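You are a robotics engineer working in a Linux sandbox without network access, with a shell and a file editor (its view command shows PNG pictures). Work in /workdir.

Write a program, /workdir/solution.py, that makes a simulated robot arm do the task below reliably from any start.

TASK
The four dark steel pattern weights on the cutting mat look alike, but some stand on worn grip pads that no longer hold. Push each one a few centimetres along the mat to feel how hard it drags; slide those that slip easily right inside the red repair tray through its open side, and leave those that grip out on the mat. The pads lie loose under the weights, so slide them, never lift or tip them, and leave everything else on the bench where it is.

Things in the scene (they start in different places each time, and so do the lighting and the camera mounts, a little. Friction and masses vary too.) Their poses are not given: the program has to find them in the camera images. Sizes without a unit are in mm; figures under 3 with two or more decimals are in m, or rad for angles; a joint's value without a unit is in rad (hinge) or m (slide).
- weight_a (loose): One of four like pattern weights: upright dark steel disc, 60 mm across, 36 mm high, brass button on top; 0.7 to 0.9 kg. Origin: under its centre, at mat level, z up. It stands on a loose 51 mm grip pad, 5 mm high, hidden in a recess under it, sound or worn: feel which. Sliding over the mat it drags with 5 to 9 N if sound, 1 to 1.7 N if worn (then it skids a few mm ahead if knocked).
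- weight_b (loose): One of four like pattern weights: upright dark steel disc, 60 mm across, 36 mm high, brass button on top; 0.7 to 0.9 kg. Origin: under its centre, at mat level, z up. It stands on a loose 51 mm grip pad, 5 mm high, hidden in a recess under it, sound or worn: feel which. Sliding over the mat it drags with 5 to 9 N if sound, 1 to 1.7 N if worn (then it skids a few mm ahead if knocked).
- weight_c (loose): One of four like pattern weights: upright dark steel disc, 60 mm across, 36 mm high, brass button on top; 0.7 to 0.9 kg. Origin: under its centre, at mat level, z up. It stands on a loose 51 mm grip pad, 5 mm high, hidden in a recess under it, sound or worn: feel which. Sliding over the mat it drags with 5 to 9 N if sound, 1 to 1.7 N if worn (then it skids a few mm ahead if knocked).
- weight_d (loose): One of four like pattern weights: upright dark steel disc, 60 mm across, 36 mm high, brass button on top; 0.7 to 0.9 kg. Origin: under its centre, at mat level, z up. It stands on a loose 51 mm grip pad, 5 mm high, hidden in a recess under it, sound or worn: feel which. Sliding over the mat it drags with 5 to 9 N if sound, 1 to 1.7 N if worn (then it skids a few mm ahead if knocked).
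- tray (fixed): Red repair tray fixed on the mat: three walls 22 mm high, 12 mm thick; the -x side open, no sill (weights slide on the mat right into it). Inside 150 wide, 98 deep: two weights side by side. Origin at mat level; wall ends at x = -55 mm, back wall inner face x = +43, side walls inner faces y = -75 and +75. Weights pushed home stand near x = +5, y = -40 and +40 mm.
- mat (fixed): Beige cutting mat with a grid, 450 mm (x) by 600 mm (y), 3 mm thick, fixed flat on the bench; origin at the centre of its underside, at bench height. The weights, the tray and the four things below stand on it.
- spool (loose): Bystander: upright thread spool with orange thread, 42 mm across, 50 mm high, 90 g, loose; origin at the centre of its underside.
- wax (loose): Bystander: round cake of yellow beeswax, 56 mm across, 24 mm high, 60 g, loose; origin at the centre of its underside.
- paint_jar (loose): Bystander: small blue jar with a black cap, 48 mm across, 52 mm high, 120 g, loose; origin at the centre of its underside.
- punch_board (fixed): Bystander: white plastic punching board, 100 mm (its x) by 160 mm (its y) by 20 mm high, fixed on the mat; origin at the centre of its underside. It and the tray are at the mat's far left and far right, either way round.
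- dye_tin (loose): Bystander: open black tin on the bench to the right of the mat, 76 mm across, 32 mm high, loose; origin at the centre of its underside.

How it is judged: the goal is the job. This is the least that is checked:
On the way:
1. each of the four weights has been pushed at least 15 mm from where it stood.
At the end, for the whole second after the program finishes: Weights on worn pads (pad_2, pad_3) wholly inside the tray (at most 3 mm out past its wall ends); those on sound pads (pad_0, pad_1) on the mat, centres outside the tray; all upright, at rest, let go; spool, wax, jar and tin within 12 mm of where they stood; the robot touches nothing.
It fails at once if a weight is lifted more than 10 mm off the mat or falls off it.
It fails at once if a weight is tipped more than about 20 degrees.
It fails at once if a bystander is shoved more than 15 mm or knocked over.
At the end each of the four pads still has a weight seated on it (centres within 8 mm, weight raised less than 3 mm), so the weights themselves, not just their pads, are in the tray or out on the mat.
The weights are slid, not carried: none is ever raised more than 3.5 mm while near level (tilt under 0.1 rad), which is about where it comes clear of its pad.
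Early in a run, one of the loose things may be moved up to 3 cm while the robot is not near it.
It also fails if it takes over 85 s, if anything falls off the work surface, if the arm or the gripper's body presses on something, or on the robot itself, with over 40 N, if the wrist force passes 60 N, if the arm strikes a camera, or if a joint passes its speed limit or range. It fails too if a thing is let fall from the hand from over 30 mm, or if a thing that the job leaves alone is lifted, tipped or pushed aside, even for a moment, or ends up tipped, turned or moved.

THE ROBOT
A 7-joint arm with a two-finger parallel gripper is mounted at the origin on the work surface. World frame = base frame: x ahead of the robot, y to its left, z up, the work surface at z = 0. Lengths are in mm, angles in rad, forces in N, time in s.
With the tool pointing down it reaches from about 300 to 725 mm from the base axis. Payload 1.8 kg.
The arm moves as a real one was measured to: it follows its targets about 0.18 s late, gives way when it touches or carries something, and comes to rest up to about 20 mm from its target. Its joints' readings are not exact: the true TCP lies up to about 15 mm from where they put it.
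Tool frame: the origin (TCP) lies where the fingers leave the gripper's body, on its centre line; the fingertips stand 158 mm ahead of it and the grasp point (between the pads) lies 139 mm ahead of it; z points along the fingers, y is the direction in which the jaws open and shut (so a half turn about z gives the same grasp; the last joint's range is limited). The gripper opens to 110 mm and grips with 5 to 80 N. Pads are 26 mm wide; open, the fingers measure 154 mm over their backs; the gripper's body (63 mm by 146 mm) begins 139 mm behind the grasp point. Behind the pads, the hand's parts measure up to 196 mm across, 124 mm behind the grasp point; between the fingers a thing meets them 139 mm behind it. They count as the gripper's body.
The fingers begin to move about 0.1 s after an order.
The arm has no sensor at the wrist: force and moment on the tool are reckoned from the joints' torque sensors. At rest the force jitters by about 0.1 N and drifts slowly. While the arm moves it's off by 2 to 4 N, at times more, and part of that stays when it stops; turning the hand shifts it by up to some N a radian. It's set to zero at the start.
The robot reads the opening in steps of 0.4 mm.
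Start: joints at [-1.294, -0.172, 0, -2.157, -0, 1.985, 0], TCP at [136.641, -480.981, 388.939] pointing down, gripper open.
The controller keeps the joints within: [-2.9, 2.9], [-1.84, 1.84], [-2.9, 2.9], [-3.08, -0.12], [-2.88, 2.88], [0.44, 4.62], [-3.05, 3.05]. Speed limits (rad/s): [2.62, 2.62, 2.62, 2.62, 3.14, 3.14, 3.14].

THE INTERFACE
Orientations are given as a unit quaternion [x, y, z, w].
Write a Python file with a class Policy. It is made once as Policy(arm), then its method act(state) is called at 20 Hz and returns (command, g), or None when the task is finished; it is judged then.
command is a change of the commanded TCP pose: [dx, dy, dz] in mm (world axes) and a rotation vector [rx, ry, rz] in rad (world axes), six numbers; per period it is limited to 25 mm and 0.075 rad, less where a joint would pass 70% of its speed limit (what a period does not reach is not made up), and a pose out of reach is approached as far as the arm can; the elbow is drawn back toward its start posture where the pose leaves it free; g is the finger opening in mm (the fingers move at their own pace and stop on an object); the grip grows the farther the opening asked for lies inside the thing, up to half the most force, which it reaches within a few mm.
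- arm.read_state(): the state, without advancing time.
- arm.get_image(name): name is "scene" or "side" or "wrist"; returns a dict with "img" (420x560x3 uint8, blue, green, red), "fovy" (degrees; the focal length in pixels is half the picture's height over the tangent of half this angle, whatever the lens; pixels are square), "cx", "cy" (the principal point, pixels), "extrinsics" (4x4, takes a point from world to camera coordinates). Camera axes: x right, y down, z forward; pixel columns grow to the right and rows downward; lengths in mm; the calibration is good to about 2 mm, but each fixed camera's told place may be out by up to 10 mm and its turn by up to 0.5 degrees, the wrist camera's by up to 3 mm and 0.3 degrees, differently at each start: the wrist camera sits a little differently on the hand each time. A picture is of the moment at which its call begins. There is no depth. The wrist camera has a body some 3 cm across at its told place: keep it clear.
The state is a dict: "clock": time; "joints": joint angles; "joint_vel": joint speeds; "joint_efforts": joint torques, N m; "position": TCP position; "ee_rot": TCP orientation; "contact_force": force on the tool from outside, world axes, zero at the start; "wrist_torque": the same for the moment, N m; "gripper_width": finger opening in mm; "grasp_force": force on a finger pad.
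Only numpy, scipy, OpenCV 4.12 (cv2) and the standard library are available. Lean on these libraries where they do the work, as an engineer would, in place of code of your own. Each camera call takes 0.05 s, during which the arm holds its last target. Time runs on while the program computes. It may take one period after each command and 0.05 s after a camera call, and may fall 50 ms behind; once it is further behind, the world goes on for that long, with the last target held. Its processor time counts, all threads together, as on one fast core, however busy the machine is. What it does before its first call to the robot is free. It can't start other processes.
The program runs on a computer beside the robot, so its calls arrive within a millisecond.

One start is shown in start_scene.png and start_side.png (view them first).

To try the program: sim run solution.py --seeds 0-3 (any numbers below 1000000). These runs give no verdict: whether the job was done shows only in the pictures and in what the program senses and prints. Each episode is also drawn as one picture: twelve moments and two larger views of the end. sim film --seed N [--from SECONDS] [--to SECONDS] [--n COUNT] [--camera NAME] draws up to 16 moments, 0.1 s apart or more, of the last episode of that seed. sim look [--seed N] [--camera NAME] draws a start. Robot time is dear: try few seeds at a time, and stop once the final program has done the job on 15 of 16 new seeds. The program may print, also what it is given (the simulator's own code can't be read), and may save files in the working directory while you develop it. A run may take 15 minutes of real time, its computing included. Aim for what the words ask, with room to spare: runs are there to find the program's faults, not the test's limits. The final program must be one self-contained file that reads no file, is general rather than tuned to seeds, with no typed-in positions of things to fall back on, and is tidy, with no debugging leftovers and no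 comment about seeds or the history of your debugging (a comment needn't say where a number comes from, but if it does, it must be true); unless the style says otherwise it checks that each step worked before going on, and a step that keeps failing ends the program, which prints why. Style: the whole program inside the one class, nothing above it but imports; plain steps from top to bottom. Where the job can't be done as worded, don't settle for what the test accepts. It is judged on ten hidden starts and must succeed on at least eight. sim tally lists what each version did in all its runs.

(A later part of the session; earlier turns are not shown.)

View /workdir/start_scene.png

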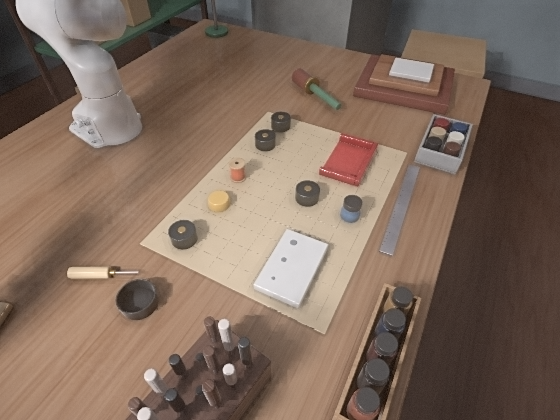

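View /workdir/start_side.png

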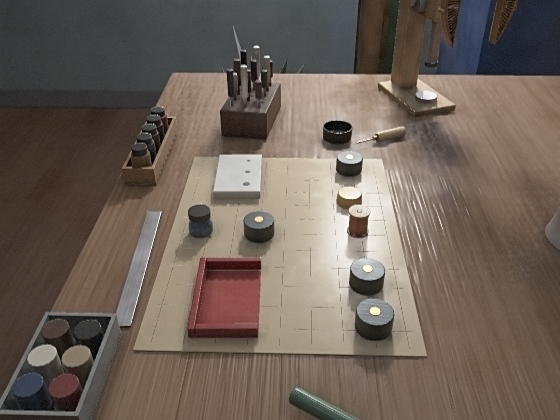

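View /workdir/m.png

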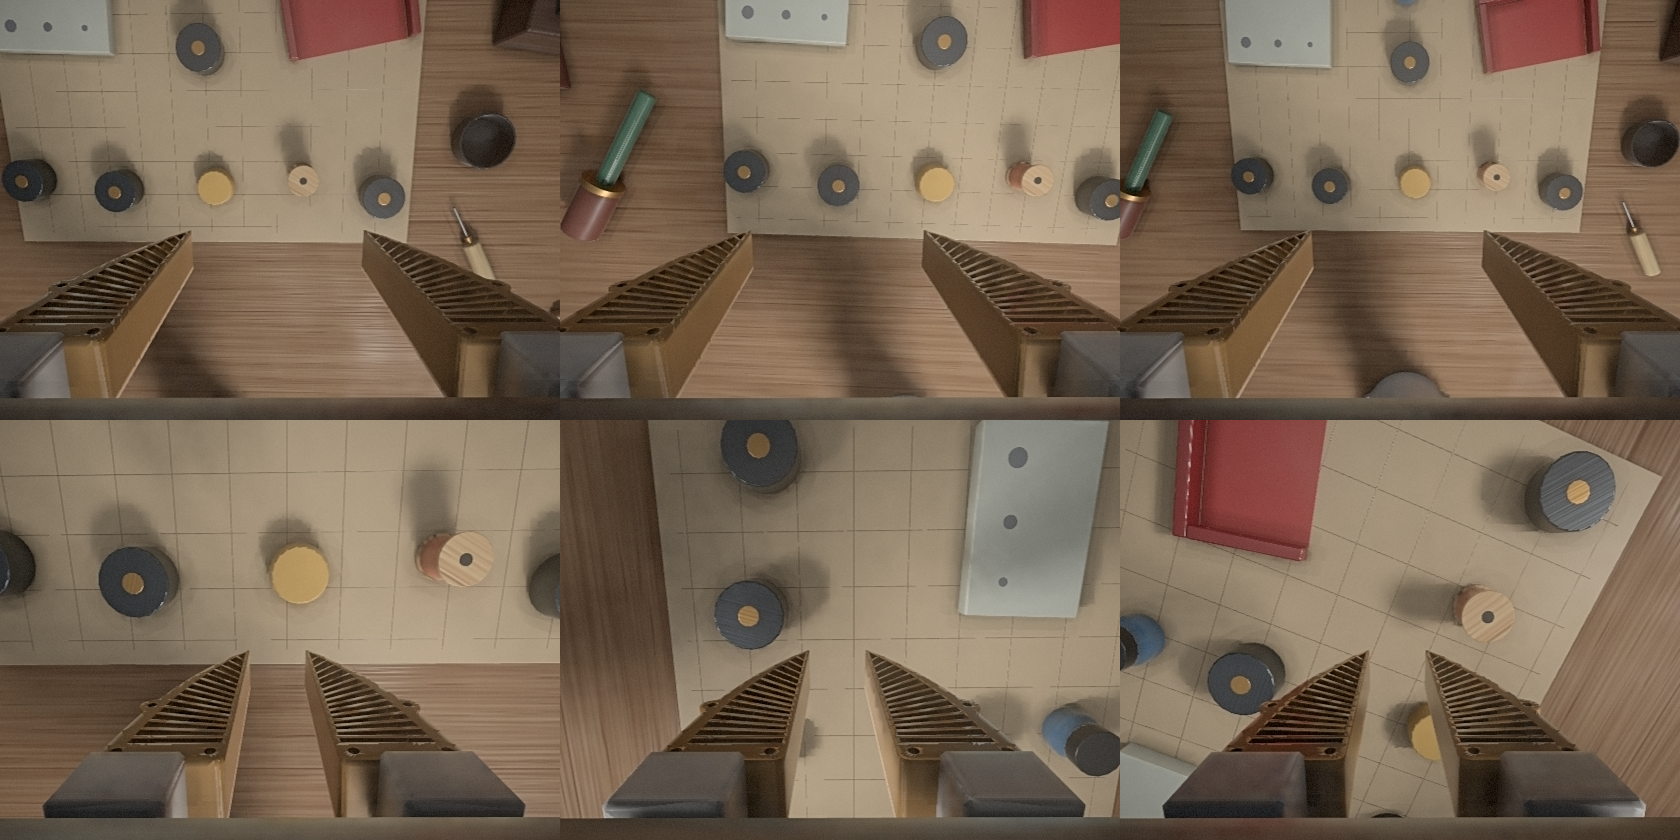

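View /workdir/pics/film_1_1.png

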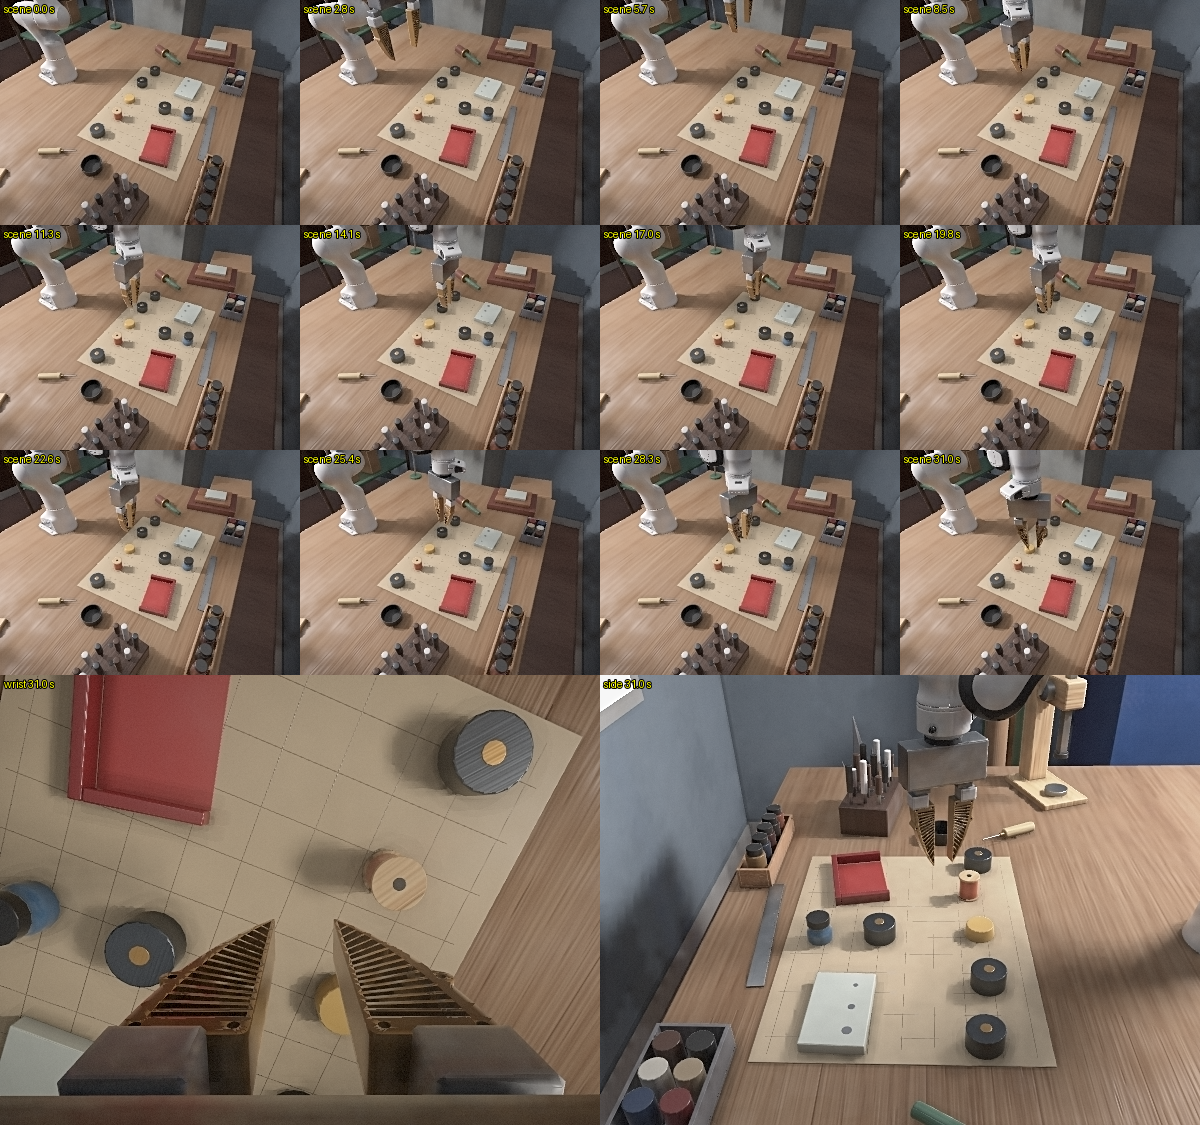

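```bash
cd /workdir; cat > dev/v2.py <<'E'
import pickle,numpy as np,cv2
from scipy.spatial.transform import Rotation as R
np.set_printoptions(precision=3,suppress=True,linewidth=170)
log,ims=pickle.load(open('dev/ex1.pkl','rb'))
W={t:im for t,n,st,im in ims if n=='wrist'}
def bp(im,uv,z):
    C=np.linalg.inv(im['extrinsics']);f=210/np.tan(np.radians(im['fovy']/2))
    d=C[:3,:3]@[(uv[0]-im['cx'])/f,(uv[1]-im['cy'])/f,1];return (C[:3,3]+d*(z-C[2,3])/d[2])[:2]
for t,im in W.items():
    hsv=cv2.cvtColor(im['img'],cv2.COLOR_BGR2HSV)
    b=im['img'].astype(float); dark=((b[...,2]-b[...,0])<0.15*b[...,2]+3).astype(np.uint8)
    cs,h=cv2.findContours(dark,cv2.RETR_CCOMP,cv2.CHAIN_APPROX_NONE)
    for c,hh in zip(cs,h[0]):
        a=cv2.contourArea(c)
        if hh[3]>=0 and 50<a<800:
            m=cv2.moments(c);uv=m['m10']/a/np.sign(m['m00']),m['m01']/a/np.sign(m['m00']); print(t,np.round(uv),a,bp(im,uv,40).round(1))
im=W['d']['img']
for n,(u,v) in dict(mat=(200,60),shadow=(430,70),wtop=(150,145),btn=(133,163),wside=(173,165),wax=(300,155),sptop=(480,130),hole=(466,140),thread=(432,135),wood=(50,300)).items():
    print(n,im[v,u],cv2.cvtColor(im,cv2.COLOR_BGR2HSV)[v,u])
cv2.imwrite('m.png',np.vstack([np.hstack([cv2.resize(W[k]['img'][:300],None,fx=1.7,fy=1.7) for k in ks]) for ks in('cd','ef')]))
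X=np.array([np.r_[s['contact_force'],s['wrist_torque']] for s,p,q in log if 9.8<s['clock']<23.4])
print(X.std(0));print(np.corrcoef(X.T))
Cv=np.cov(X.T)
for L in(0.15,):
    A=np.vstack([np.eye(3),[[0,L,0],[-L,0,0],[0,0,0]]]);P=np.linalg.inv(A.T@np.linalg.inv(Cv)@A);print(np.sqrt(np.diag(P)), P@A.T@np.linalg.inv(Cv))
Xc=X-X.mean(0);print([np.round((Xc[k:,0]*Xc[:len(X)-k,0]).mean()/Xc[:,0].var(),2) for k in range(12)])
T=np.array([s['joint_efforts'] for s,p,q in log if 9.8<s['clock']<23.4]);print(np.diff(T,axis=0).std(0))
E
python3 dev/v2.py
```

View /workdir/m.png

```text
a [384. 199.] 227.0 [ 429.  -265.6]
a [114. 192.] 206.0 [443.6 115.6]
a [ 21. 181.] 197.5 [460.8 245.4]
a [198.  47.] 258.5 [631.8 -14.4]
b [278. 186.] 219.5 [447.4 119.3]
b [184. 172.] 216.5 [464.4 251.5]
b [384.  41.] 260.5 [637.4 -13.7]
c [444. 193.] 193.0 [ 431.2 -267. ]
c [209. 186.] 169.5 [446.9 116.2]
c [128. 177.] 163.0 [464.6 247.5]
c [289.  62.] 199.0 [635.5 -15.9]
d [132. 163.] 498.0 [444.5 124.8]
e [130. 368.] 232.5 [379.3 -43.5]
e [113. 358.] 170.5 [363.9 -32.3]
e [450. 368.] 198.5 [683.4 -50.9]
e [188. 196.] 473.5 [444.9 120.2]
e [198.  25.] 613.5 [461.2 252.5]
f [120. 265.] 410.0 [636.1  -6.4]
f [458.  72.] 594.0 [ 434.3 -260.1]
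mat [115 139 155] [ 18  66 155]
shadow [ 88 106 118] [ 18  65 118]
wtop [62 61 60] [105   8  62]
btn [ 63  98 125] [ 17 126 125]
wside [58 68 75] [18 58 75]
wax [ 96 150 182] [ 19 120 182]
sptop [127 160 186] [ 17  81 186]
hole [73 81 89] [15 46 89]
thread [ 66  86 124] [ 10 119 124]
wood [ 59  79 100] [ 15 105 100]
[0.902 0.927 0.843 0.031 0.078 0.075]
[[ 1.    -0.047 -0.146  0.168 -0.308  0.232]
 [-0.047  1.     0.239  0.626 -0.222  0.949]
 [-0.146  0.239  1.    -0.472 -0.85   0.175]
 [ 0.168  0.626 -0.472  1.     0.309  0.642]
 [-0.308 -0.222 -0.85   0.309  1.    -0.283]
 [ 0.232  0.949  0.175  0.642 -0.283  1.   ]]
[0.469 0.144 0.617] [[ 0.386  0.654 -0.    -4.361 -4.091 -8.766]
 [-0.009  0.194 -0.     5.373 -0.061 -3.704]
 [ 0.636  0.036  1.    -0.24   4.239 -2.83 ]]
[np.float64(1.0), np.float64(0.77), np.float64(0.58), np.float64(0.45), np.float64(0.36), np.float64(0.3), np.float64(0.23), np.float64(0.23), np.float64(0.3), np.float64(0.31), np.float64(0.3), np.float64(0.31)]
[0.353 0.379 0.353 0.368 0.029 0.132 0.056]
```

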